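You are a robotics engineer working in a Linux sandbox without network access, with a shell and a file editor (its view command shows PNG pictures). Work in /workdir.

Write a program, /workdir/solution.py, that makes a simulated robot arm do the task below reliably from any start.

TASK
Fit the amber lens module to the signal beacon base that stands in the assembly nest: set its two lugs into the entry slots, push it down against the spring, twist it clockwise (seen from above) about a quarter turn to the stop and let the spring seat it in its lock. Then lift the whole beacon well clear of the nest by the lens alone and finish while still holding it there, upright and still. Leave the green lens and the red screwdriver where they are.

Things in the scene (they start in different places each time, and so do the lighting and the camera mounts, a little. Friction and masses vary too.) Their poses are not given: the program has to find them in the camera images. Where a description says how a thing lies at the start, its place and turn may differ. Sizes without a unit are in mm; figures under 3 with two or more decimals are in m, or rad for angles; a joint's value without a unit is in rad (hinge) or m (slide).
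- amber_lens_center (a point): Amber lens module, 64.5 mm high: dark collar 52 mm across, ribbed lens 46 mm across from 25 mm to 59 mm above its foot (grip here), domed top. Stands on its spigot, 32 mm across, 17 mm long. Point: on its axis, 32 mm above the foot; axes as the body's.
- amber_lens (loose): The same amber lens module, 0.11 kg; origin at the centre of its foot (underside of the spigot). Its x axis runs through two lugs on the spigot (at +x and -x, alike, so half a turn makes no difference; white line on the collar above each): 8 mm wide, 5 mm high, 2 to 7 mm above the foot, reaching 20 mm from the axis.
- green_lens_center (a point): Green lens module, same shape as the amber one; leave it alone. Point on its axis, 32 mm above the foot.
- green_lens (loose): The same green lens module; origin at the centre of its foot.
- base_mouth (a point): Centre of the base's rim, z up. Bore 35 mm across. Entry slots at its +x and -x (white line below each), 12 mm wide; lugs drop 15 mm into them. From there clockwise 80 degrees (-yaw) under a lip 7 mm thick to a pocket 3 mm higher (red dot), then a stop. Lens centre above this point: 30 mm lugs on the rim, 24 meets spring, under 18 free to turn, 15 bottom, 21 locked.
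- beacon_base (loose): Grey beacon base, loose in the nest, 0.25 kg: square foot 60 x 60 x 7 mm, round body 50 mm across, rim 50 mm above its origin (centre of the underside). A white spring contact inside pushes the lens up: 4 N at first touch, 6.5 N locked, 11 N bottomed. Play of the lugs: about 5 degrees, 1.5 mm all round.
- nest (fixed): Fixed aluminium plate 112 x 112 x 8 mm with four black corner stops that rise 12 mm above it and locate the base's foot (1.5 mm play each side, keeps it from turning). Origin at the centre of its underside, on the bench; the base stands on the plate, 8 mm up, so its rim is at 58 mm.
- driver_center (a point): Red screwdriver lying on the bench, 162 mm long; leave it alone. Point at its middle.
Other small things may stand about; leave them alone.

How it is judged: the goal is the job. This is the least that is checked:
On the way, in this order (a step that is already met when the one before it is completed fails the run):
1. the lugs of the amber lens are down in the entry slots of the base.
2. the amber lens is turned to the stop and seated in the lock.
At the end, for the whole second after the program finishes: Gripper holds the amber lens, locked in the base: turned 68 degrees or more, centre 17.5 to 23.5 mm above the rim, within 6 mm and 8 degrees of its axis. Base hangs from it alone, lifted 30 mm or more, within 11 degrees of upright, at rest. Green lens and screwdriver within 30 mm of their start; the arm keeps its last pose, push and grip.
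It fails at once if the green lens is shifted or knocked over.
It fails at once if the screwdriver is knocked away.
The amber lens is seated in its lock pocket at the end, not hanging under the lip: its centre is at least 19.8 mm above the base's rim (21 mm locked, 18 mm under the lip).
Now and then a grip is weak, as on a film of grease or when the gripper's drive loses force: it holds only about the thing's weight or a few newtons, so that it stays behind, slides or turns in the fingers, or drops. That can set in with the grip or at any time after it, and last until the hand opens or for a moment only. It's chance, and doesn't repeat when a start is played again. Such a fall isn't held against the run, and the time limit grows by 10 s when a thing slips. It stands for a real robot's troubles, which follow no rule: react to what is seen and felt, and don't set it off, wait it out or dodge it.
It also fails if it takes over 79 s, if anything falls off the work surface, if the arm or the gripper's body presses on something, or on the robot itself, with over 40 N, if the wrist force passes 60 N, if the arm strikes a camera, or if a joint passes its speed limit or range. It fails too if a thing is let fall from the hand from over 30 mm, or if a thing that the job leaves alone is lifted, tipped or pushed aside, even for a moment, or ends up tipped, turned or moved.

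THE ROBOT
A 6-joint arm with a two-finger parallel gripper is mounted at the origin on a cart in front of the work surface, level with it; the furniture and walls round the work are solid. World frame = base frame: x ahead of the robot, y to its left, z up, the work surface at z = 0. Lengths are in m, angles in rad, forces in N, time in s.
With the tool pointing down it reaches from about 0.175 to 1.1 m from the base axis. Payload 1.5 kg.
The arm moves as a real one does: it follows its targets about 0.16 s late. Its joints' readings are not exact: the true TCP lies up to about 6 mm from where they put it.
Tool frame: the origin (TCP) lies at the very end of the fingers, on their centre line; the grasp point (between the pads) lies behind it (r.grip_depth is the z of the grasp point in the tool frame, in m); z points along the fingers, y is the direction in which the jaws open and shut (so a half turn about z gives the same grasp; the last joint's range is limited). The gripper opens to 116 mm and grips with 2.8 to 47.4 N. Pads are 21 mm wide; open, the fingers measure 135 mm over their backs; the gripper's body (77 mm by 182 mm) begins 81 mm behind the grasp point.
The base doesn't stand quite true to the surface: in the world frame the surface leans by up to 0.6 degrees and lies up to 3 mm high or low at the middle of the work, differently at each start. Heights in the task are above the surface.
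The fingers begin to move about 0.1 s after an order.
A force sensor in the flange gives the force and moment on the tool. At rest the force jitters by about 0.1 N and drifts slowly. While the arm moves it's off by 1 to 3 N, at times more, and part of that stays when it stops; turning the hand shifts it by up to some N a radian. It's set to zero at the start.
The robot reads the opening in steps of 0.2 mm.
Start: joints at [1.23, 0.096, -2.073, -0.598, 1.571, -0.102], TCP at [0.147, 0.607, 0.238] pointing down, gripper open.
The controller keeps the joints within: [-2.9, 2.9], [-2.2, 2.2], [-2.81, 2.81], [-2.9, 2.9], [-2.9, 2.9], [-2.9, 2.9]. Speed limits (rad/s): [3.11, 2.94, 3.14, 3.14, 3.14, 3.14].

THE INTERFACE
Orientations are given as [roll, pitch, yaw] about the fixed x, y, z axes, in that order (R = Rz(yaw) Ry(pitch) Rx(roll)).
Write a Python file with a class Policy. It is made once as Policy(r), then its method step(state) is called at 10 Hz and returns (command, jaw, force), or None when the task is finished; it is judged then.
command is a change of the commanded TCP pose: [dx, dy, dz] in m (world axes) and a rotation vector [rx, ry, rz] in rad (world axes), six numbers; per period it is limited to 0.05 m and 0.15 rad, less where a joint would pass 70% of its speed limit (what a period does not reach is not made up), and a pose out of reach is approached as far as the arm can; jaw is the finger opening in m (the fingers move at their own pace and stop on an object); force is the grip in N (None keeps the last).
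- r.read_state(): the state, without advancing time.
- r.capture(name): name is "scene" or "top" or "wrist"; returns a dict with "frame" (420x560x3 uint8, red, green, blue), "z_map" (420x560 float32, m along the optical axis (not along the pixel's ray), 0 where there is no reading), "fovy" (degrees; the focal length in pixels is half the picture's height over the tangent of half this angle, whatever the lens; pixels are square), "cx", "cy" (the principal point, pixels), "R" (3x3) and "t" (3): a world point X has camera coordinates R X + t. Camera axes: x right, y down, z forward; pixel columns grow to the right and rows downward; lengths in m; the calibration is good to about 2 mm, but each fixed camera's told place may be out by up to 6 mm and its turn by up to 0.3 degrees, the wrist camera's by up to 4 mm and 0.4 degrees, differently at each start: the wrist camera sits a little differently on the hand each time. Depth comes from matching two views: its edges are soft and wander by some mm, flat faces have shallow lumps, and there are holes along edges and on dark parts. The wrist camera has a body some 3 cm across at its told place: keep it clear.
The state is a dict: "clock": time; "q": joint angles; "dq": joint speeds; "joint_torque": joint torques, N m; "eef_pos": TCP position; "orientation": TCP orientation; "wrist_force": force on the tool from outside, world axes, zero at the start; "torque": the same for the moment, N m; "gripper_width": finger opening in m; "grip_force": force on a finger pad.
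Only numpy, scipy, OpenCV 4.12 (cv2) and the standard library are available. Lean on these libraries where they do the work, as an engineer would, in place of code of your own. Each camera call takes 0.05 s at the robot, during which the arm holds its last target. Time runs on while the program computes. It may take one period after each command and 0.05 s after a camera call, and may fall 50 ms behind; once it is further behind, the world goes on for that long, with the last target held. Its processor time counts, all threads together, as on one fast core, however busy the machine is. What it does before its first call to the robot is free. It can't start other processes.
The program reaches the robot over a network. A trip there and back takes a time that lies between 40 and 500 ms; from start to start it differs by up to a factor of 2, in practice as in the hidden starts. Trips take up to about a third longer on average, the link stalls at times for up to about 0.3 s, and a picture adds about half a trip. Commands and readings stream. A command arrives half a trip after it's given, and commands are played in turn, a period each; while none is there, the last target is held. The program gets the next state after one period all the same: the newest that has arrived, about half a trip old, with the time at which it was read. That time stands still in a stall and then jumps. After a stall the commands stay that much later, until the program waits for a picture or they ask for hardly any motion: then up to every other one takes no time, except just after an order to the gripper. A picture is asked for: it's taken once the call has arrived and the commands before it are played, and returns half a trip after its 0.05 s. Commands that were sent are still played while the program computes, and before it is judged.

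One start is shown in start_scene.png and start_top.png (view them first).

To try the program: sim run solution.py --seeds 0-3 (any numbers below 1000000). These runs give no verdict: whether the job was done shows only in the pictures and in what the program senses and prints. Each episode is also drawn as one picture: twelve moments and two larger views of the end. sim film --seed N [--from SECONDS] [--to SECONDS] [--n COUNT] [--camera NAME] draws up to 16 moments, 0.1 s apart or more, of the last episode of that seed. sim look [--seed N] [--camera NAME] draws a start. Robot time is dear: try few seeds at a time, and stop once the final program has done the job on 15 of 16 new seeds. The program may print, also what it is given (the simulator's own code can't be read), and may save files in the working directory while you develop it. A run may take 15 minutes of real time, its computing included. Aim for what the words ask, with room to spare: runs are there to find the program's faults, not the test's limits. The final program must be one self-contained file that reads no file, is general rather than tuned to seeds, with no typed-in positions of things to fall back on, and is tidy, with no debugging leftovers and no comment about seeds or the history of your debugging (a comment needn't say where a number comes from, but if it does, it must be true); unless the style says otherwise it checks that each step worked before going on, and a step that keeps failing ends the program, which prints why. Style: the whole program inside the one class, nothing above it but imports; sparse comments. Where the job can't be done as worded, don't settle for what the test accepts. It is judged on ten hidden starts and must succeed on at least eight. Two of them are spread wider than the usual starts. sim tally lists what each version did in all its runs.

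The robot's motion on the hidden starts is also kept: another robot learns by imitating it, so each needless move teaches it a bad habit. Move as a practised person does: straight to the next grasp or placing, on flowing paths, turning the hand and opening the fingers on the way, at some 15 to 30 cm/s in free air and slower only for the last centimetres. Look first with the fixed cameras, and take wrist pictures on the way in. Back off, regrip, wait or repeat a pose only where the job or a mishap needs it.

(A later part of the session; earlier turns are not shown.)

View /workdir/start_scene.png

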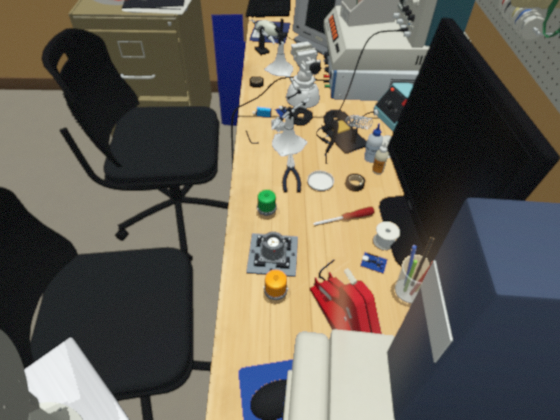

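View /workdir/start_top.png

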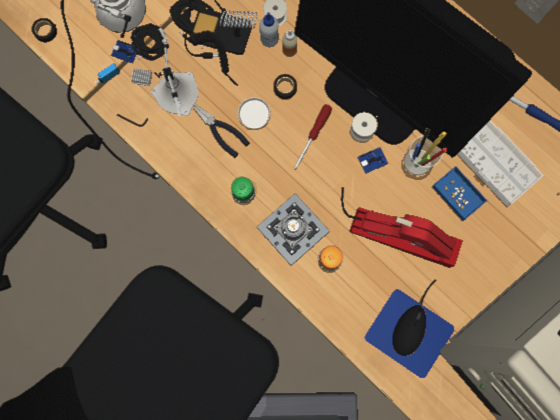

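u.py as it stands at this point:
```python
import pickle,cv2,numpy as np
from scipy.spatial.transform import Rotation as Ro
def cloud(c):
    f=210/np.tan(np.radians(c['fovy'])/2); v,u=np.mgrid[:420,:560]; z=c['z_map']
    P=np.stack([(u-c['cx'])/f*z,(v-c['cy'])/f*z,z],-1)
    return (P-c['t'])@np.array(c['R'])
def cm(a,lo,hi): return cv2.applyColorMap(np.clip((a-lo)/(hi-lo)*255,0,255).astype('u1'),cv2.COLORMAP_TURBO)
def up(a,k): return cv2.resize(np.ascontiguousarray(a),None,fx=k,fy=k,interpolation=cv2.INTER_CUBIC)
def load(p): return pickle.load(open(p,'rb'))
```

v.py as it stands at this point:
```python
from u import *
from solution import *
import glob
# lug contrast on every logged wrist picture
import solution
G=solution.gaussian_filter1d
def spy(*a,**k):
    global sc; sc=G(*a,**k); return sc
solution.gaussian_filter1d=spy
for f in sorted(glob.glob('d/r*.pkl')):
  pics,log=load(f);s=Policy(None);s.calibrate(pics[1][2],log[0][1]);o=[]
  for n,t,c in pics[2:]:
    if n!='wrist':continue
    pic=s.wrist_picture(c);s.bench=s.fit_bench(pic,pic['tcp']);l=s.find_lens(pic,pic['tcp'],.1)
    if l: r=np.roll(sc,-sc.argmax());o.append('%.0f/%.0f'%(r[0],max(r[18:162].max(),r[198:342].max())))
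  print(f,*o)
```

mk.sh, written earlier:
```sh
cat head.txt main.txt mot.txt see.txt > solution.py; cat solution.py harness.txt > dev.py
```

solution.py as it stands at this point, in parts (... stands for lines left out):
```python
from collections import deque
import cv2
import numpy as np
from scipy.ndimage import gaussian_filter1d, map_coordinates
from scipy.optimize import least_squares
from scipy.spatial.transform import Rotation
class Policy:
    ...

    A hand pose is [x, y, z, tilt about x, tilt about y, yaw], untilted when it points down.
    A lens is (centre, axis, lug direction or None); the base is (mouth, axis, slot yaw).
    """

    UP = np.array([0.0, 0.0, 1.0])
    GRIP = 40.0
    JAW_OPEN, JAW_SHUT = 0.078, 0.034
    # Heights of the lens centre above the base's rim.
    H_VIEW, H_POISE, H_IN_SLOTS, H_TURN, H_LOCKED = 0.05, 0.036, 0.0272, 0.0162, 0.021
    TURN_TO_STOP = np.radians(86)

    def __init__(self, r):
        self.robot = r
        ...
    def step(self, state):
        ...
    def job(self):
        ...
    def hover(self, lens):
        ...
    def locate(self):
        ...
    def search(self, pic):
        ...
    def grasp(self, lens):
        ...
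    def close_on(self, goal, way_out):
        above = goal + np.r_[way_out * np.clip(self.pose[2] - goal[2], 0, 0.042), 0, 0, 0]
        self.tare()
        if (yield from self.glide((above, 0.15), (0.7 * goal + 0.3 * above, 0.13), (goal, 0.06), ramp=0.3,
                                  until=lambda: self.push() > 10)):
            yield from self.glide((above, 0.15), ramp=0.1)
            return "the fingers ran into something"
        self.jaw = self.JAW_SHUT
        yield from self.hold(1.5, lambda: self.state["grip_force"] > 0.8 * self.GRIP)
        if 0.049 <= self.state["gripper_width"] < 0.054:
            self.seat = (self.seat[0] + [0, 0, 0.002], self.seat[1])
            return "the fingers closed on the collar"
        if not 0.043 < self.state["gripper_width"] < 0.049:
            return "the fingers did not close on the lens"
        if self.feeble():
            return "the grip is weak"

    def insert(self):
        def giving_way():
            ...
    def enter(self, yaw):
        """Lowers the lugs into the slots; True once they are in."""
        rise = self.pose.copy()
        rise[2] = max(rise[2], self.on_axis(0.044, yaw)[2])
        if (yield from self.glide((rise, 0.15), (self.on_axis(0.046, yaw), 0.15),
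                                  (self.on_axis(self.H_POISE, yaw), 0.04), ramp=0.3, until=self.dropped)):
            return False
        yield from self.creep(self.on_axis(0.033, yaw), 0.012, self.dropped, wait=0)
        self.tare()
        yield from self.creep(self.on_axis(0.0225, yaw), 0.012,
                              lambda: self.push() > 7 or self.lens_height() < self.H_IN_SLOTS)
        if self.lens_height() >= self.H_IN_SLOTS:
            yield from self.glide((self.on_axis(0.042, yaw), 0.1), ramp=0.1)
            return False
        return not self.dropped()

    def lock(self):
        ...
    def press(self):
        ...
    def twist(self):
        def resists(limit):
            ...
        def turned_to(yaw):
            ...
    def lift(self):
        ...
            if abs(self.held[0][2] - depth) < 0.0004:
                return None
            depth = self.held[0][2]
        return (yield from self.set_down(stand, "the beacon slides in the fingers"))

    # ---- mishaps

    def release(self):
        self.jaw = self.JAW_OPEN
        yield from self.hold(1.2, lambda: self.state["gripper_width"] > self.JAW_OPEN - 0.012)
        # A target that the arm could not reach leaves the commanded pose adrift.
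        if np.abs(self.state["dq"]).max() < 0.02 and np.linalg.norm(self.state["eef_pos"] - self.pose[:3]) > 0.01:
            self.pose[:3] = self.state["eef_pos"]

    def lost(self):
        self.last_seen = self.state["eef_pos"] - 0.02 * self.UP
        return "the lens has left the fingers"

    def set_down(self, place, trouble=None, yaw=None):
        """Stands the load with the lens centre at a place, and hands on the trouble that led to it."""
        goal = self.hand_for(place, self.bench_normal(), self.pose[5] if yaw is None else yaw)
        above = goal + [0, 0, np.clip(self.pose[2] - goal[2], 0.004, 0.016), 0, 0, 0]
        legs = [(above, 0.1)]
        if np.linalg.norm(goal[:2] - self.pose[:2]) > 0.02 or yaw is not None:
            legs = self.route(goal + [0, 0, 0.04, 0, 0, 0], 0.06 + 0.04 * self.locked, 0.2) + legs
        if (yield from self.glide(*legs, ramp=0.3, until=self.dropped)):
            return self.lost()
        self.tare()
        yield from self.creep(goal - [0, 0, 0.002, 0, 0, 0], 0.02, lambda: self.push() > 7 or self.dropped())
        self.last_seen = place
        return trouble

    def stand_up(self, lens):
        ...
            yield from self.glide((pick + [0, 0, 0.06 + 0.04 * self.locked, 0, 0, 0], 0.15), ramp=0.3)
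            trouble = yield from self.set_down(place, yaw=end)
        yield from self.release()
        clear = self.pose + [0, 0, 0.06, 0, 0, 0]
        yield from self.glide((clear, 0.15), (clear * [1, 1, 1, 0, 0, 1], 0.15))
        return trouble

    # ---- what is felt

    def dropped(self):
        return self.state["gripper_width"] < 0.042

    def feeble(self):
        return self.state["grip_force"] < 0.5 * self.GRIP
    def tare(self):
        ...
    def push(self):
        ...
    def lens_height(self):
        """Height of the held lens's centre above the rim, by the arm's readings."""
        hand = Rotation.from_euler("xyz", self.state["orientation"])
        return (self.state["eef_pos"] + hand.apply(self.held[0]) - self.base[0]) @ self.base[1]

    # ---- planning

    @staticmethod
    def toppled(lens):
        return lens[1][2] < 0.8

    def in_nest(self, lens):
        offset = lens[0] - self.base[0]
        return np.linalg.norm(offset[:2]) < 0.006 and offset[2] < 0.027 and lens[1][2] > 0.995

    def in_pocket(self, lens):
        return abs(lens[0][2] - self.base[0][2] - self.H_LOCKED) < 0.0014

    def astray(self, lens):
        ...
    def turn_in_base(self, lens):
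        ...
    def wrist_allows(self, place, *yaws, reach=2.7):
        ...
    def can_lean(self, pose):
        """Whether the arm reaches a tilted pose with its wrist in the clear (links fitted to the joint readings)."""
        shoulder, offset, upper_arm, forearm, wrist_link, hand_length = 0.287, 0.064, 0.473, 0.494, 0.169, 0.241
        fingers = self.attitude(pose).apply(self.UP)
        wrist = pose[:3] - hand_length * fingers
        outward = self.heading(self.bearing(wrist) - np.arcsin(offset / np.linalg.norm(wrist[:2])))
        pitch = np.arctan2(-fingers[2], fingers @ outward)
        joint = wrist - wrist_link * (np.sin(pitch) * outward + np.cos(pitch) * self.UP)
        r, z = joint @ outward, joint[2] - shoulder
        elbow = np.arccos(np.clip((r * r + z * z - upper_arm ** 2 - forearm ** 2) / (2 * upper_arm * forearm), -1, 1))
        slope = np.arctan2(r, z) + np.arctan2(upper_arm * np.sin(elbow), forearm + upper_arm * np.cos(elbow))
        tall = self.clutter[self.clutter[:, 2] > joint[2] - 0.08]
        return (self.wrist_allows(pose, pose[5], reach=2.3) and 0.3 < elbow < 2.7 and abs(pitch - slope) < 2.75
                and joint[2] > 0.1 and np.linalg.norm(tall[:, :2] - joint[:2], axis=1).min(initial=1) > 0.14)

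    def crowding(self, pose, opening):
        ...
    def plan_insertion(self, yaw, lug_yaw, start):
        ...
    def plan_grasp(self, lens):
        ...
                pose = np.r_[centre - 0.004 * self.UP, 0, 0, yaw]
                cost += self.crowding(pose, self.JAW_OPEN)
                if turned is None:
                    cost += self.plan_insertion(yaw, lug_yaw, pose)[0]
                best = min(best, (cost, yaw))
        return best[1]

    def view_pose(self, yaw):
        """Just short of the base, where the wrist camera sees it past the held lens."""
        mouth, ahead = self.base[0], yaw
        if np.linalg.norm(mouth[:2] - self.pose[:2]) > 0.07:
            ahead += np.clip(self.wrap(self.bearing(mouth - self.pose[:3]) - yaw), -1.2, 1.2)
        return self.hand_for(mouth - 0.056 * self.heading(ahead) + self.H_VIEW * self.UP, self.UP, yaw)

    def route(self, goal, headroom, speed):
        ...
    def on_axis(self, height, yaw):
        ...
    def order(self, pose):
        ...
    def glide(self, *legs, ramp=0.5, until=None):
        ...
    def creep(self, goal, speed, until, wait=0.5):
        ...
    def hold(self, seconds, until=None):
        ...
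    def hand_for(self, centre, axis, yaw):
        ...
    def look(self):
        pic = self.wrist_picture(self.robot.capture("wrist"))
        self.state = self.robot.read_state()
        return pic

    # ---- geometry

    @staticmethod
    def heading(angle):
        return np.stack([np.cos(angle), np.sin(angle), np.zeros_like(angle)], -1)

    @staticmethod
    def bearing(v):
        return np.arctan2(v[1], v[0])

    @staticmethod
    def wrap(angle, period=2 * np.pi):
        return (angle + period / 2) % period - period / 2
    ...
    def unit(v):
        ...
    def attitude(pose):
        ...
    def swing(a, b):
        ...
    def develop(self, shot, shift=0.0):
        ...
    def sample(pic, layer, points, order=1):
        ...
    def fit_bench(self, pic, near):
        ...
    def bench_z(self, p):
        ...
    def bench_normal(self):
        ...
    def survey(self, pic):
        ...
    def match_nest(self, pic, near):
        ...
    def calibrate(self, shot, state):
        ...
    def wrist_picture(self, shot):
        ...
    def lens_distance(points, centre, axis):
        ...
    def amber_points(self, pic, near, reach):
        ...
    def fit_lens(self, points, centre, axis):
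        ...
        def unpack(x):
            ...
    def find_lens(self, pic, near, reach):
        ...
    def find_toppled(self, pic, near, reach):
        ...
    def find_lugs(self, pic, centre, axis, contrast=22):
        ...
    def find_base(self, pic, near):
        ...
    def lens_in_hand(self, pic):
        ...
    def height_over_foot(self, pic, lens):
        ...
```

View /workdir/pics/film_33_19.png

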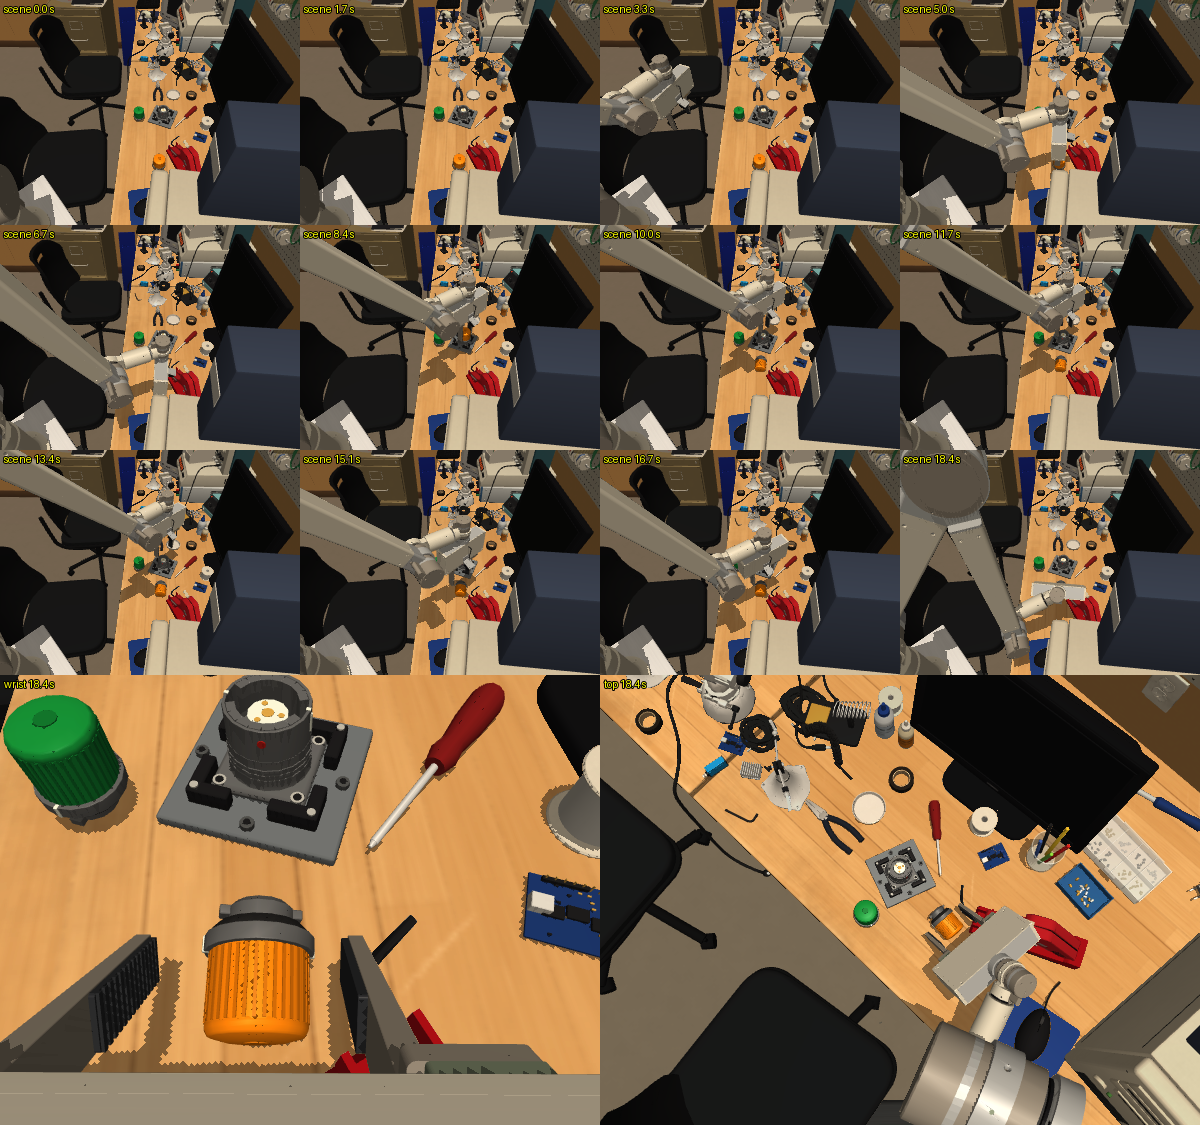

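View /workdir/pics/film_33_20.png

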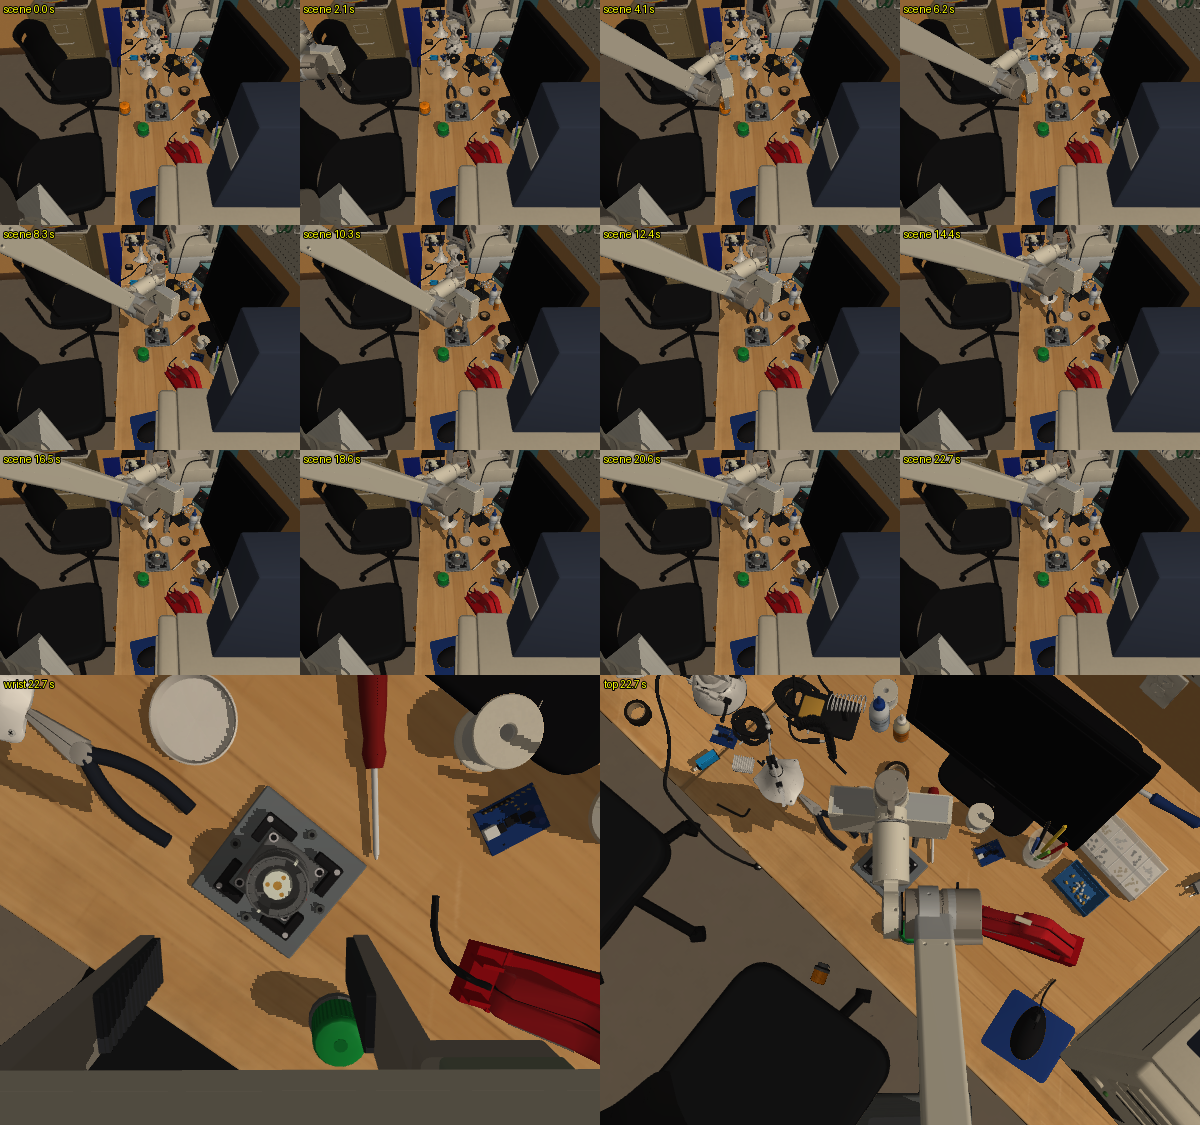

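```bash
cd /workdir; python3 - <<'E'
exec(open('ed.py').read())
s=open('main.txt').read()
s=between(s,"    def set_down(","    # ---- what is felt",'''    def set_down(self, place, trouble):
        """Stands the load with the lens centre at a place, and hands on the trouble that led to it."""
        goal = self.hand_for(place, self.bench_normal(), self.pose[5])
        legs = []
        if np.linalg.norm(goal[:2] - self.pose[:2]) > 0.03:
            legs = self.route(self.raised(goal, 0.04), 0.06, 0.2)
        return (yield from self.land(legs, goal, place)) or trouble

    def land(self, legs, goal, place):
        above = self.raised(goal, np.clip(self.pose[2] - goal[2], 0.004, 0.016))
        if (yield from self.glide(*legs, (above, 0.12), ramp=0.3, until=self.dropped)):
            return self.lost()
        self.tare()
        yield from self.creep(self.raised(goal, -0.002), 0.02, lambda: self.push() > 7 or self.dropped())
        self.last_seen = place

    def stand_up(self, lens):
        """Takes a fallen lens with the hand leaning one way and stands it up with the hand leaning the other."""
        print("The lens has fallen over; standing it up.")
        self.last_seen = lens[0]
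        _, pick, put, place = self.plan_standing(*lens[:2]) or self.plan_shifting(*lens[:2])
        yield from self.glide((self.raised(pick, 0.12), 0.15))
        trouble = yield from self.close_on(pick, self.UP)
        if not trouble:
            trouble = yield from self.land([(self.raised(pick, 0.12), 0.15), (self.raised(put, 0.11), 0.2)], put, place)
        yield from self.release()
        clear = self.raised(self.pose, 0.1)
        yield from self.glide((clear, 0.15), (clear * [1, 1, 1, 0, 0, 1], 0.15))
        return trouble

''')
s=sub(s,"    def view_pose(",'''    def side_grips(self, centre, axis, slants):
        """Clear hand poses for gripping a fallen lens, each with the way the lens then sits in the hand."""
        for yaw in self.wrap(self.bearing(axis), np.pi) + np.array([-np.pi, 0, np.pi]):
            for slant in slants:
                lens_axis = np.array([np.sign(axis @ self.heading(yaw)) * np.sin(slant), 0, -np.cos(slant)])
                self.held = (np.array([0, 0, self.robot.grip_depth]) - 0.013 * lens_axis, lens_axis)
                pick = self.hand_for(centre, axis, yaw)
                if self.can_lean(pick):
                    yield pick, self.held

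    def plan_standing(self, centre, axis):
        """(cost, pick, put, place) for standing a fallen lens where it first stood; None if there is no room."""
        place = np.r_[self.home[:2], self.bench_z(self.home) + (0.071 if self.locked else 0.032)]
        options = []
        for pick, self.held in self.side_grips(centre, axis, np.radians([45, 35, 55, 65])):
            for put in (self.hand_for(place, self.UP, pick[5] + turn) for turn in 0.6 * np.arange(-4, 5)):
                if self.can_lean(put):
                    cost = np.linalg.norm(pick[3:] - self.pose[3:]) + np.linalg.norm(put[3:] - pick[3:])
                    options.append((cost + self.crowding(pick, self.JAW_OPEN) + self.crowding(put, self.JAW_OPEN),
                                    pick, put, place))
        return min(options, key=lambda option: option[0], default=None)

    def plan_shifting(self, centre, axis):
        """(cost, pick, put, place) for laying a fallen lens down afresh so that it can be stood up."""
        place = np.r_[self.home[:2], self.bench_z(self.home) + 0.028]
        for pick, held in self.side_grips(centre, axis, [np.arccos(axis[2])]):
            for turn in sorted(0.6 * np.arange(-4, 5), key=abs):
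                lying = self.unit(self.heading(self.bearing(axis) + turn) - 0.1 * self.UP)
                self.held = held
                put = self.hand_for(place, lying, pick[5] + turn)
                if not self.locked and self.can_lean(put) and self.plan_standing(place, lying):
                    return 0, pick, put, place
        raise RuntimeError("the fallen lens lies where the hand cannot take it")

    def view_pose(''')
s=sub(s,"Whether the arm reaches a tilted pose with its wrist in the clear (links fitted to the joint readings).\"\"\"\n",
 "Whether the arm reaches a tilted pose with hand and wrist in the clear.\"\"\"\n        # The lengths are fitted to the robot's joint and TCP readings.\n")
s=sub(s,".min(initial=1) > 0.14)",".min(initial=1) > 0.14\n                and self.crowding(pose, self.JAW_OPEN) < 5)")
s=sub(s,"""        self.tare()
        if (yield from self.glide((above, 0.15), (0.7""","""        self.zero = self.state["wrist_force"][2]
        if (yield from self.glide((above, 0.15), (0.7""")
s=sub(s,"""        self.jaw = self.JAW_SHUT
""","""        self.tare()
        self.jaw = self.JAW_SHUT
""")
open('main.txt','w').write(s)
s=open('see.txt').read()
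s=sub(s,"    @staticmethod\n    def swing","""    @staticmethod
    def raised(pose, height):
        return pose + [0, 0, height, 0, 0, 0]

    @staticmethod
    def swing""")
open('see.txt','w').write(s)
E
sh mk.sh; cat > v.py <<'E'
from u import *
from solution import Policy
class R: grip_depth=-.0115
import time
for tag in ('19680','46700','36323','14350'):
  pics,log=load(f'd/r{tag}.pkl');s=Policy(R());L,s.base=s.survey(s.develop(pics[0][2]));s.home=L[0];s.clutter=s.clutter[np.linalg.norm(s.clutter[:,:2]-s.home[:2],axis=1)>.042]
  o=[]
  for a in range(0,360,45):
    c=np.r_[(s.home[:2]*.8+s.base[0][:2]*.2),.027];s.pose=np.r_[c+[0,0,.06],0,0,0.];ax=s.unit(s.heading(np.radians(a))-[0,0,.1]);t=time.time()
    try: p=s.plan_standing(c,ax) or s.plan_shifting(c,ax);o.append('%.1f(%.1fs)'%(p[0],time.time()-t))
    except RuntimeError as e: o.append('NO')
  print(tag,*o)
E
python3 v.py
(cat dev.py; sed -n '/^_H=Policy/,$p' t3.py) > t4.py; sim run t4.py --seeds 19
```

```text
19680 0.0(0.1s) 3.5(0.0s) 6.9(0.1s) 3.5(0.0s) 2.5(0.0s) 0.0(0.1s) 0.0(0.1s) 0.0(0.1s)
46700 2.4(0.0s) 3.0(0.0s) 3.5(0.1s) 2.7(0.1s) 6.7(0.0s) 2.7(0.0s) 5.9(0.0s) 3.1(0.1s)
36323 6.2(0.0s) NO NO 3.2(0.0s) 2.8(0.0s) 4.5(0.0s) NO NO
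14350 2.4(0.0s) 0.0(0.1s) 4.7(0.1s) 2.8(0.0s) 2.3(0.0s) 7.1(0.0s) NO 0.0(0.0s)
seed 19: ran (17.27 s, 0.29 s of it while the program computed)
  peaks (forces smoothed over 0.04 s; joint_speed as a share of its limit): {'wrist_N': 7.7, 'joint_speed': 0.37}
  printed:
    tag 75976
      8.6 held [ 0.4  0.1 -3.2] [-0.3 -1.2] 25
      enter False yaw 89 lat [0.5 0.6] base [0.7  0.04] slots -66
    Taking a new grip: the lens has left the fingers
      toppled 12.0833 None
      toppled 14.575 (array([ 0.593, -0.051,  0.028]), array([-0.77, -0.63, -0.11]))
      toppled 15.7 (array([ 0.594, -0.05 ,  0.028]), array([-0.76, -0.64, -0.11]))
    The lens has fallen over; standing it up.
    Stopped: the fallen lens lies where the hand cannot take it
      min grip 0.0
seed 19 drawn, picture: /workdir/pics/film_34_19.png
1 run
```

```bash
cd /workdir; python3 - <<'E'
exec(open('ed.py').read())
s=open('main.txt').read()
s=sub(s,"JAW_OPEN, JAW_SHUT = 0.078, 0.034","JAW_OPEN, JAW_NARROW, JAW_SHUT = 0.078, 0.062, 0.034")
s=sub(s,"self.crowding(pose, self.JAW_OPEN) < 5","self.crowding(pose, self.JAW_NARROW) < 6")
s=sub(s,"self.crowding(pick, self.JAW_OPEN) + self.crowding(put, self.JAW_OPEN),\n                                    pick, put, place))","self.crowding(pick, self.JAW_NARROW) + self.crowding(put, self.JAW_NARROW),\n                                    pick, put, place))")
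s=sub(s,"        yield from self.glide((self.raised(pick, 0.12), 0.15))\n","        self.jaw = self.JAW_NARROW\n        yield from self.glide((self.raised(pick, 0.12), 0.15))\n")
s=sub(s,"        yield from self.release()\n        clear = self.raised(self.pose, 0.1)\n        yield from self.glide((clear, 0.15), (clear * [1, 1, 1, 0, 0, 1], 0.15))\n",
"        yield from self.release(self.JAW_NARROW)\n        clear = self.raised(self.pose, 0.1)\n        yield from self.glide((clear, 0.15), (clear * [1, 1, 1, 0, 0, 1], 0.15))\n        self.jaw = self.JAW_OPEN\n")
s=sub(s,"""    def release(self):
        self.jaw = self.JAW_OPEN
        yield from self.hold(1.2, lambda: self.state["gripper_width"] > self.JAW_OPEN - 0.012)""","""    def release(self, opening=JAW_OPEN):
        self.jaw = opening
        yield from self.hold(1.2, lambda: self.state["gripper_width"] > 0.056)""")
open('main.txt','w').write(s)
E
sh mk.sh; python3 v.py; (cat dev.py; sed -n '/^_H=Policy/,$p' t3.py) > t4.py; sim run t4.py --seeds 19
```

```text
19680 8.1(0.0s) 3.5(0.1s) 6.9(0.1s) 3.5(0.0s) 2.5(0.0s) 0.0(0.2s) 0.0(0.1s) 0.0(0.1s)
46700 2.4(0.0s) 3.0(0.0s) 3.4(0.1s) 2.6(0.1s) 6.7(0.0s) 2.7(0.0s) 5.9(0.0s) 2.6(0.1s)
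36323 6.2(0.0s) NO NO 3.1(0.1s) 2.6(0.0s) 3.1(0.1s) NO NO
14350 2.4(0.1s) 8.8(0.1s) 4.0(0.2s) 2.8(0.1s) 2.3(0.0s) 7.1(0.1s) 6.3(0.0s) 0.0(0.0s)
seed 19: ran (51.91 s, 0.67 s of it while the program computed)
  peaks (forces smoothed over 0.04 s; joint_speed as a share of its limit): {'wrist_N': 18.21, 'joint_speed': 0.36}
  printed:
    tag 75976
      8.6 held [ 0.6  0.1 -3.1] [-0.4 -0.9] 25
      enter False yaw 89 lat [0.7 0.6] base [0.7  0.04] slots -66
    Taking a new grip: the lens has left the fingers
      toppled 11.9583 None
      toppled 14.35 (array([ 0.591, -0.047,  0.027]), array([-0.76, -0.65, -0.09]))
      toppled 15.4833 (array([ 0.592, -0.046,  0.028]), array([-0.75, -0.66, -0.1 ]))
      toppled 16.0 (array([ 0.592, -0.046,  0.028]), array([-0.74, -0.66, -0.11]))
    The lens has fallen over; standing it up.
      toppled 25.525 (array([ 0.5  , -0.13 ,  0.026]), array([-0.46,  0.88, -0.09]))
      toppled 26.075 (array([ 0.5  , -0.131,  0.026]), array([-0.46,  0.88, -0.09]))
    The lens has fallen over; standing it up.
      42.7 held [-0.7  0.1 -3.2] [-0.1 -0.6] 20
      enter True yaw 94 lat [0.8 0.7] base [0.7  0.04] slots -66
      twist 84.8 h 16.0..16.7 lat [0.1 1. ] F 11 t 2.6
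      50.5 held [-0.7  0.2 -3.1] [-0.2 -1. ] 21
      standoff 21.03 tilt 1.0 up 55
    Done: the beacon is locked and hangs from its lens.
      min grip 0.0
seed 19 drawn, picture: /workdir/pics/film_35_19.png
1 run
```

```bash
cd /workdir; sed -n 1,470p solution.py; awk 'length>122' solution.py; python3 -m pyflakes solution.py 2>&1 | head
```

```text
from collections import deque

import cv2
import numpy as np
from scipy.ndimage import gaussian_filter1d, map_coordinates
from scipy.optimize import least_squares
from scipy.spatial.transform import Rotation


class Policy:
    """Fits the amber lens to the beacon base and lifts the beacon by it.

    A hand pose is [x, y, z, tilt about x, tilt about y, yaw], untilted when it points down.
    A lens is (centre, axis, lug direction or None); the base is (mouth, axis, slot yaw).
    """

    UP = np.array([0.0, 0.0, 1.0])
    GRIP = 40.0
    JAW_OPEN, JAW_NARROW, JAW_SHUT = 0.078, 0.062, 0.034
    # Heights of the lens centre above the base's rim.
    H_VIEW, H_POISE, H_IN_SLOTS, H_TURN, H_LOCKED = 0.05, 0.036, 0.0272, 0.0162, 0.021
    TURN_TO_STOP = np.radians(86)

    def __init__(self, r):
        self.robot = r
        self.jaw = 0.116
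        self.clock = -1.0
        self.recent_fz = deque(maxlen=4)
        # Lens centre and axis in the hand for a good grip: fingertips just above the collar.
        self.seat = (np.array([0, 0, -0.005]), np.array([0, 0, -1.0]))
        self.locked = False
        self.script = self.job()

    def step(self, state):
        self.fresh = state["clock"] > self.clock
        self.state, self.clock = state, state["clock"]
        self.recent_fz.append(state["wrist_force"][2])
        try:
            return next(self.script, None)
        except RuntimeError as error:
            print("Stopped:", error)
            return None

    # ---- the job; a step returns None when it has worked, or else what went wrong

    def job(self):
        self.pose = np.r_[self.state["eef_pos"], 0, 0, self.state["orientation"][2]]
        lens, self.base = self.survey(self.develop(self.robot.capture("top")))
        self.calibrate(self.robot.capture("wrist"), self.robot.read_state())
        self.home = lens[0]
        self.clutter = self.clutter[np.linalg.norm(self.clutter[:, :2] - self.home[:2], axis=1) > 0.042]
        self.jaw = self.JAW_OPEN
        yield from self.hover(lens)
        for grip in range(7):
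            lens = yield from self.locate()
            if grip == 0:
                # The closer view of the lens shows how far the top camera's survey is off.
                shift = np.clip(lens[0] - self.home, -0.015, 0.015)
                self.home, self.clutter, self.base = lens[0], self.clutter + shift, (self.base[0] + shift, *self.base[1:])
            if self.toppled(lens):
                trouble = yield from self.stand_up(lens)
                if not trouble:
                    continue
            else:
                trouble = ((yield from self.grasp(lens)) or (yield from self.insert())
                           or (yield from self.lock()) or (yield from self.lift()))
                if not trouble:
                    print("Done: the beacon is locked and hangs from its lens.")
                    return
            print("Taking a new grip:", trouble)
            yield from self.release()
        raise RuntimeError("seven grips did not get the job done")

    def hover(self, lens):
        self.last_seen, self.held = lens[0], self.seat
        yaw = self.pose[5] if self.toppled(lens) else self.plan_grasp(lens)
        yield from self.glide(*self.route(self.hand_for(lens[0] + 0.065 * self.UP, self.UP, yaw), 0.025, 0.28))

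    def locate(self):
        """Gets the lens, at rest, under the hand and in a wrist picture."""
        earlier = None
        for _ in range(8):
            pic = self.look()
            self.bench = self.fit_bench(pic, self.last_seen)
            lens = self.find_lens(pic, self.last_seen, 0.15) or self.find_toppled(pic, self.last_seen, 0.15)
            if lens is None:
                yield from self.search(pic)
            elif np.linalg.norm(lens[0][:2] - self.pose[:2]) > 0.022:
                yield from self.hover(lens)
            elif lens[1][2] > 0.999 or (earlier and np.linalg.norm(lens[0] - earlier[0]) < 0.0015):
                return lens
            earlier = lens
        raise RuntimeError("the amber lens cannot be found at rest")

    def search(self, pic):
        """Moves over the amber patch that some camera shows, or else up for a wider view."""
        for name in ("wrist", "scene", "top"):
            view = pic if name == "wrist" else self.develop(self.robot.capture(name))
            points = self.amber_points(view, self.last_seen, 0.22)
            if len(points) > 0.0005 * (view["f"] / np.linalg.norm(view["eye"] - self.last_seen)) ** 2:
                self.last_seen = points.mean(0)
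                break
        goal = np.r_[self.last_seen[:2], min(max(self.pose[2], self.last_seen[2] + 0.06) + 0.03, 0.22), 0, 0, self.pose[5]]
        yield from self.glide(*self.route(goal, 0.025, 0.2))

    def grasp(self, lens):
        centre, axis, lugs = lens
        self.last_seen, self.held = centre, self.seat
        self.turned = self.turn_in_base(lens)
        if self.turned is None or (self.in_nest(lens) and not self.in_pocket(lens)):
            self.locked = False
        goal = self.hand_for(centre, axis if axis[2] < 0.999 else self.UP, self.plan_grasp(lens))
        self.lug_yaw = None if lugs is None else self.bearing(lugs) - goal[5]
        return (yield from self.close_on(goal, axis))

    def close_on(self, goal, way_out):
        above = goal + np.r_[way_out * np.clip(self.pose[2] - goal[2], 0, 0.042), 0, 0, 0]
        self.zero = self.state["wrist_force"][2]
        if (yield from self.glide((above, 0.15), (0.7 * goal + 0.3 * above, 0.13), (goal, 0.06), ramp=0.3,
                                  until=lambda: self.push() > 10)):
            yield from self.glide((above, 0.15), ramp=0.1)
            return "the fingers ran into something"
        self.tare()
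        self.jaw = self.JAW_SHUT
        yield from self.hold(1.5, lambda: self.state["grip_force"] > 0.8 * self.GRIP)
        if 0.049 <= self.state["gripper_width"] < 0.054:
            self.seat = (self.seat[0] + [0, 0, 0.002], self.seat[1])
            return "the fingers closed on the collar"
        if not 0.043 < self.state["gripper_width"] < 0.049:
            return "the fingers did not close on the lens"
        if self.feeble():
            return "the grip is weak"

    def insert(self):
        def giving_way():
            return self.dropped() or (self.feeble() and np.linalg.norm(self.pose[:2] - self.last_seen[:2]) < 0.015)

        if self.turned is not None:
            return None
        yaw = self.plan_insertion(self.pose[5], self.lug_yaw, self.pose)[1]
        for attempt in range(4):
            if (yield from self.glide(*self.route(self.view_pose(yaw), 0.05, 0.22), until=giving_way)):
                return (yield from self.set_down(self.last_seen, "the grip has weakened"))
            pic = self.look()
            self.bench = self.fit_bench(pic, self.base[0])
            lens, base = self.lens_in_hand(pic), self.find_base(pic, self.base[0])
            if self.dropped():
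                return self.lost()
            if lens is None or (lens[2] is None and (attempt or self.lug_yaw is None)):
                return (yield from self.set_down(self.home, "the lens's pose in the fingers cannot be seen"))
            if base is None:
                print("The wrist camera does not show the base; looking again.")
                continue
            self.base = base
            yaw += self.wrap(base[2] - self.lug_yaw - yaw, np.pi)
            if not self.wrist_allows(base[0], yaw, yaw - 1.72, reach=2.86):
                yaw = self.plan_insertion(self.pose[5], self.lug_yaw, self.pose)[1]
            if abs(yaw - self.pose[5]) > 0.6:
                continue
            if (yield from self.enter(yaw)):
                self.turned, self.last_seen = 0.0, self.base[0] + self.H_LOCKED * self.UP
                return "the grip has slipped or weakened" if self.feeble() or self.held[0][2] > 0.004 else None
            if self.dropped():
                return self.lost()
            print("The lugs did not enter the slots; looking again.")
        return (yield from self.set_down(self.home, "the lugs do not go into the entry slots"))

    def enter(self, yaw):
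        """Lowers the lugs into the slots; True once they are in."""
        rise = self.pose.copy()
        rise[2] = max(rise[2], self.on_axis(0.044, yaw)[2])
        if (yield from self.glide((rise, 0.15), (self.on_axis(0.046, yaw), 0.15),
                                  (self.on_axis(self.H_POISE, yaw), 0.04), ramp=0.3, until=self.dropped)):
            return False
        yield from self.creep(self.on_axis(0.033, yaw), 0.012, self.dropped, wait=0)
        self.tare()
        yield from self.creep(self.on_axis(0.0225, yaw), 0.012,
                              lambda: self.push() > 7 or self.lens_height() < self.H_IN_SLOTS)
        if self.lens_height() >= self.H_IN_SLOTS:
            yield from self.glide((self.on_axis(0.042, yaw), 0.1), ramp=0.1)
            return False
        return not self.dropped()

    def lock(self):
        if self.locked:
            return None
        return (yield from self.press()) or (yield from self.twist())

    def press(self):
        # The spring's load bends the arm up and outward; the target leans against that.
        sag = 0.0008 + 0.0035 * self.pose[:2] @ self.pose[:2]
        lean = sag * (self.UP + 0.6 * self.heading(self.bearing(self.pose)))
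        goal = self.on_axis(self.H_TURN, self.pose[5]) - np.r_[lean, 0, 0, 0]
        for _ in range(3):
            yield from self.glide((goal, 0.025), ramp=0.3, until=lambda: self.push() > 16)
            if (yield from self.hold(0.6, lambda: self.lens_height() < 0.0171 or self.push() > 16)):
                break
            goal[2] -= min(self.lens_height() - self.H_TURN + 0.0004, 0.0025)
        if self.lens_height() > 0.0178:
            return "the lens is stuck above the groove"
        if self.feeble():
            return "the grip has weakened"
        if not (yield from self.hold(0.2, lambda: self.push() > 8.5)):
            lens = self.lens_in_hand(self.look())
            if lens is None or lens[0][2] - self.base[0][2] > 0.0174:
                return "the lens slid up in the fingers"

    def twist(self):
        def resists(limit):
            """Whether the moment has risen faster than the sensor's zero drifts as the hand turns."""
            nonlocal zero, reached
            turn = self.wrap(self.state["orientation"][2] - reached)
            reached += turn
            zero = min(self.state["torque"][2], zero + 0.45 * abs(turn))
            return self.state["torque"][2] - zero > limit

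        def turned_to(yaw):
            return self.on_axis(self.H_TURN, yaw) + lean

        zero, reached = self.state["torque"][2], self.pose[5]
        lean = self.pose - self.on_axis(self.H_TURN, self.pose[5])
        stop = self.pose[5] + self.turned - self.TURN_TO_STOP
        if not (yield from self.glide((turned_to(min(self.pose[5], stop + 0.04)), 0.02), ramp=0.3,
                                      until=lambda: resists(0.3))):
            yield from self.creep(turned_to(stop - 0.22), 0.006, lambda: resists(0.14))
        if not resists(0.14):
            return "the stop was not felt"
        yield from self.glide((turned_to(reached + 0.045), 0.02), ramp=0.1)
        if reached > stop + 0.17:
            return "the lens jammed short of the stop"
        self.locked = True

    def lift(self):
        """Lets the spring seat the lens, lifts the beacon and checks how it hangs."""
        stand, up, depth = self.last_seen, self.bench_normal(), self.held[0][2]
        if self.feeble():
            return "the grip has weakened"
        clear, top = (self.hand_for(stand + rise * up, up, self.pose[5]) for rise in (0.013, 0.055))
        if (yield from self.glide((clear, 0.035), (top, 0.12), ramp=0.3, until=self.feeble)):
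            return (yield from self.set_down(stand, "the grip has weakened"))
        yield from self.hold(0.2)
        for _ in range(2):
            pic = self.look()
            lens = self.lens_in_hand(pic)
            if self.dropped():
                return self.lost()
            if lens is None or self.feeble() or self.held[0][2] > 0.008 or lens[1][2] < 0.995:
                break
            if not abs(self.height_over_foot(pic, lens) - 0.043 - self.H_LOCKED) < 0.001:
                self.locked = False
                return (yield from self.set_down(stand, "the lens is not seated in its lock"))
            if abs(self.held[0][2] - depth) < 0.0004:
                return None
            depth = self.held[0][2]
        return (yield from self.set_down(stand, "the beacon slides in the fingers"))

    # ---- mishaps

    def release(self, opening=JAW_OPEN):
        self.jaw = opening
        yield from self.hold(1.2, lambda: self.state["gripper_width"] > 0.056)
        # A target that the arm could not reach leaves the commanded pose adrift.
        if np.abs(self.state["dq"]).max() < 0.02 and np.linalg.norm(self.state["eef_pos"] - self.pose[:3]) > 0.01:
            self.pose[:3] = self.state["eef_pos"]

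    def lost(self):
        self.last_seen = self.state["eef_pos"] - 0.02 * self.UP
        return "the lens has left the fingers"

    def set_down(self, place, trouble):
        """Stands the load with the lens centre at a place, and hands on the trouble that led to it."""
        goal = self.hand_for(place, self.bench_normal(), self.pose[5])
        legs = []
        if np.linalg.norm(goal[:2] - self.pose[:2]) > 0.03:
            legs = self.route(self.raised(goal, 0.04), 0.06, 0.2)
        return (yield from self.land(legs, goal, place)) or trouble

    def land(self, legs, goal, place):
        above = self.raised(goal, np.clip(self.pose[2] - goal[2], 0.004, 0.016))
        if (yield from self.glide(*legs, (above, 0.12), ramp=0.3, until=self.dropped)):
            return self.lost()
        self.tare()
        yield from self.creep(self.raised(goal, -0.002), 0.02, lambda: self.push() > 7 or self.dropped())
        self.last_seen = place

    def stand_up(self, lens):
        """Takes a fallen lens with the hand leaning one way and stands it up with the hand leaning the other."""
        print("The lens has fallen over; standing it up.")
        self.last_seen = lens[0]
        _, pick, put, place = self.plan_standing(*lens[:2]) or self.plan_shifting(*lens[:2])
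        self.jaw = self.JAW_NARROW
        yield from self.glide((self.raised(pick, 0.12), 0.15))
        trouble = yield from self.close_on(pick, self.UP)
        if not trouble:
            trouble = yield from self.land([(self.raised(pick, 0.12), 0.15), (self.raised(put, 0.11), 0.2)], put, place)
        yield from self.release(self.JAW_NARROW)
        clear = self.raised(self.pose, 0.1)
        yield from self.glide((clear, 0.15), (clear * [1, 1, 1, 0, 0, 1], 0.15))
        self.jaw = self.JAW_OPEN
        return trouble

    # ---- what is felt

    def dropped(self):
        return self.state["gripper_width"] < 0.042

    def feeble(self):
        return self.state["grip_force"] < 0.5 * self.GRIP

    def tare(self):
        self.zero = np.mean(self.recent_fz)

    def push(self):
        return self.state["wrist_force"][2] - self.zero

    def lens_height(self):
        """Height of the held lens's centre above the rim, by the arm's readings."""
        hand = Rotation.from_euler("xyz", self.state["orientation"])
        return (self.state["eef_pos"] + hand.apply(self.held[0]) - self.base[0]) @ self.base[1]

    # ---- planning

    @staticmethod
    def toppled(lens):
        return lens[1][2] < 0.8

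    def in_nest(self, lens):
        offset = lens[0] - self.base[0]
        return np.linalg.norm(offset[:2]) < 0.006 and offset[2] < 0.027 and lens[1][2] > 0.995

    def in_pocket(self, lens):
        return abs(lens[0][2] - self.base[0][2] - self.H_LOCKED) < 0.0014

    def astray(self, lens):
        """Whether the lens stands on a locked beacon that is out of its place in the nest."""
        return self.locked and not self.in_nest(lens) and lens[0][2] - self.bench_z(lens[0]) > 0.06

    def turn_in_base(self, lens):
        """How far a lens that sits in the base is turned from the slots; None for a lens elsewhere."""
        if self.astray(lens):
            return self.TURN_TO_STOP
        if not self.in_nest(lens):
            return None
        if lens[2] is None:
            return self.TURN_TO_STOP * self.in_pocket(lens)
        return self.wrap(self.base[2] - self.bearing(lens[2]) - 0.7, np.pi) + 0.7

    def wrist_allows(self, place, *yaws, reach=2.7):
        return all(abs(self.bearing(place) - 0.1 - yaw) < reach for yaw in yaws)

    def can_lean(self, pose):
        """Whether the arm reaches a tilted pose with hand and wrist in the clear."""
        # The lengths are fitted to the robot's joint and TCP readings.
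        shoulder, offset, upper_arm, forearm, wrist_link, hand_length = 0.287, 0.064, 0.473, 0.494, 0.169, 0.241
        fingers = self.attitude(pose).apply(self.UP)
        wrist = pose[:3] - hand_length * fingers
        outward = self.heading(self.bearing(wrist) - np.arcsin(offset / np.linalg.norm(wrist[:2])))
        pitch = np.arctan2(-fingers[2], fingers @ outward)
        joint = wrist - wrist_link * (np.sin(pitch) * outward + np.cos(pitch) * self.UP)
        r, z = joint @ outward, joint[2] - shoulder
        elbow = np.arccos(np.clip((r * r + z * z - upper_arm ** 2 - forearm ** 2) / (2 * upper_arm * forearm), -1, 1))
        slope = np.arctan2(r, z) + np.arctan2(upper_arm * np.sin(elbow), forearm + upper_arm * np.cos(elbow))
        tall = self.clutter[self.clutter[:, 2] > joint[2] - 0.08]
        return (self.wrist_allows(pose, pose[5], reach=2.3) and 0.3 < elbow < 2.7 and abs(pitch - slope) < 2.75
                and joint[2] > 0.1 and np.linalg.norm(tall[:, :2] - joint[:2], axis=1).min(initial=1) > 0.14
                and self.crowding(pose, self.JAW_NARROW) < 6)

    def crowding(self, pose, opening):
        """Penalty for fingers, gripper body or wrist camera coming near the things on the bench."""
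        p = self.clutter[np.linalg.norm(self.clutter[:, :2] - pose[:2], axis=1) < 0.3]
        if np.linalg.norm(pose[:2] - self.base[0][:2]) < 0.01:
            p = p[np.linalg.norm(p[:, :2] - pose[:2], axis=1) > 0.04]
        p = self.attitude(pose).inv().apply(p - pose[:3])
        boxes = (([0, 0, -0.14], [0.012, opening / 2 + 0.014, 0.14]), ([0, 0, -0.28], [0.04, 0.092, 0.2]),
                 ([0.065, 0.018, -0.28], [0.025, 0.025, 0.12]))
        gap = min(np.linalg.norm(np.maximum(np.abs(p - c) - half, 0), axis=1).min(initial=1) for c, half in boxes)
        return 10 * max(0, 1 - gap / 0.025) ** 2

    def plan_insertion(self, yaw, lug_yaw, start):
        """(cost, hand yaw) for entering the slots, coming from `start` with the hand at `yaw`."""
        mouth, _, slots = self.base
        options = []
        for half_turns in (-1, 0, 1):
            entry = self.wrap(slots - (lug_yaw or 0), np.pi) + half_turns * np.pi
            if self.wrist_allows(mouth, entry, entry - 1.72):
                blind = max(0, abs(self.wrap(self.bearing(mouth - start[:3]) - entry)) - 1.2)
                sweep = max(self.crowding(np.r_[mouth + 0.011 * self.UP, 0, 0, entry - a], 0.046) for a in (0, 0.8, 1.6))
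                options.append((abs(entry - yaw) + 1.5 * blind + sweep, entry))
        return min(options)

    def plan_grasp(self, lens):
        """Hand yaw that shows a white line to the wrist camera, keeps clear and needs little turning."""
        centre, _, lugs = lens
        turned = self.turn_in_base(lens)
        far = np.linalg.norm(self.pose[:3] - centre) > 0.2
        line = self.pose[5] + np.pi / 2 if lugs is None else self.bearing(lugs)
        to_go = 0 if turned is None else self.TURN_TO_STOP + 0.3 - turned
        best = (np.inf, None)
        for turn in sorted(0.2 * np.arange(-20, 21), key=abs):
            yaw, cost = self.pose[5] + turn, abs(turn) * (0.4 if far else 1.5)
            lug_yaw = self.wrap(line - yaw, np.pi)
            if turned is None:
                cost += 4 * max(0, abs(lug_yaw) - (0.5 if far else 0.7))
            if cost < best[0] and self.wrist_allows(centre, yaw, yaw - to_go):
                pose = np.r_[centre - 0.004 * self.UP, 0, 0, yaw]
                cost += self.crowding(pose, self.JAW_OPEN)
                if turned is None:
                    cost += self.plan_insertion(yaw, lug_yaw, pose)[0]
                best = min(best, (cost, yaw))
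        return best[1]

    def side_grips(self, centre, axis, slants):
        """Clear hand poses for gripping a fallen lens, each with the way the lens then sits in the hand."""
        for yaw in self.wrap(self.bearing(axis), np.pi) + np.array([-np.pi, 0, np.pi]):
            for slant in slants:
                lens_axis = np.array([np.sign(axis @ self.heading(yaw)) * np.sin(slant), 0, -np.cos(slant)])
                self.held = (np.array([0, 0, self.robot.grip_depth]) - 0.013 * lens_axis, lens_axis)
                pick = self.hand_for(centre, axis, yaw)
                if self.can_lean(pick):
                    yield pick, self.held

    def plan_standing(self, centre, axis):
        """(cost, pick, put, place) for standing a fallen lens where it first stood; None if there is no room."""
        place = np.r_[self.home[:2], self.bench_z(self.home) + (0.071 if self.locked else 0.032)]
        options = []
        for pick, self.held in self.side_grips(centre, axis, np.radians([45, 35, 55, 65])):
            for put in (self.hand_for(place, self.UP, pick[5] + turn) for turn in 0.6 * np.arange(-4, 5)):
                if self.can_lean(put):
                    cost = np.linalg.norm(pick[3:] - self.pose[3:]) + np.linalg.norm(put[3:] - pick[3:])
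                    options.append((cost + self.crowding(pick, self.JAW_NARROW) + self.crowding(put, self.JAW_NARROW),
                                    pick, put, place))
        return min(options, key=lambda option: option[0], default=None)

    def plan_shifting(self, centre, axis):
        """(cost, pick, put, place) for laying a fallen lens down afresh so that it can be stood up."""
        place = np.r_[self.home[:2], self.bench_z(self.home) + 0.028]
        for pick, held in self.side_grips(centre, axis, [np.arccos(axis[2])]):
            for turn in sorted(0.6 * np.arange(-4, 5), key=abs):
                lying = self.unit(self.heading(self.bearing(axis) + turn) - 0.1 * self.UP)
                self.held = held
                put = self.hand_for(place, lying, pick[5] + turn)
                if not self.locked and self.can_lean(put) and self.plan_standing(place, lying):
                    return 0, pick, put, place
        raise RuntimeError("the fallen lens lies where the hand cannot take it")

    def view_pose(self, yaw):
        """Just short of the base, where the wrist camera sees it past the held lens."""
        mouth, ahead = self.base[0], yaw
        if np.linalg.norm(mouth[:2] - self.pose[:2]) > 0.07:
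            ahead += np.clip(self.wrap(self.bearing(mouth - self.pose[:3]) - yaw), -1.2, 1.2)
        return self.hand_for(mouth - 0.056 * self.heading(ahead) + self.H_VIEW * self.UP, self.UP, yaw)

    def route(self, goal, headroom, speed):
        """Legs to a goal that keep the fingertips `headroom` above the things on the way."""
        start, way, p = self.pose, goal[:2] - self.pose[:2], self.clutter
        along = np.clip((p[:, :2] - start[:2]) @ way / (way @ way + 1e-9), 0, 1)
        beside = np.linalg.norm(p[:, :2] - start[:2] - along[:, None] * way, axis=1) < 0.04
        level = p[beside, 2].max(initial=0) + headroom
        first, last = start.copy(), goal.copy()
        first[2] = max(start[2], level, min(start[2] + 0.055, goal[2]))
        last[2] = max(goal[2], level)
        return [(first, 0.15), (last, speed), (goal, 0.15)]

    def on_axis(self, height, yaw):
        """Hand pose that has the lens on the base's axis, its centre at a height above the rim."""
        return self.hand_for(self.base[0] + height * self.base[1], self.base[1], yaw)

    # ---- motion

    def order(self, pose):
        goal = np.r_[self.last_seen[:2], min(max(self.pose[2], self.last_seen[2] + 0.06) + 0.03, 0.22), 0, 0, self.pose[5]]
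```

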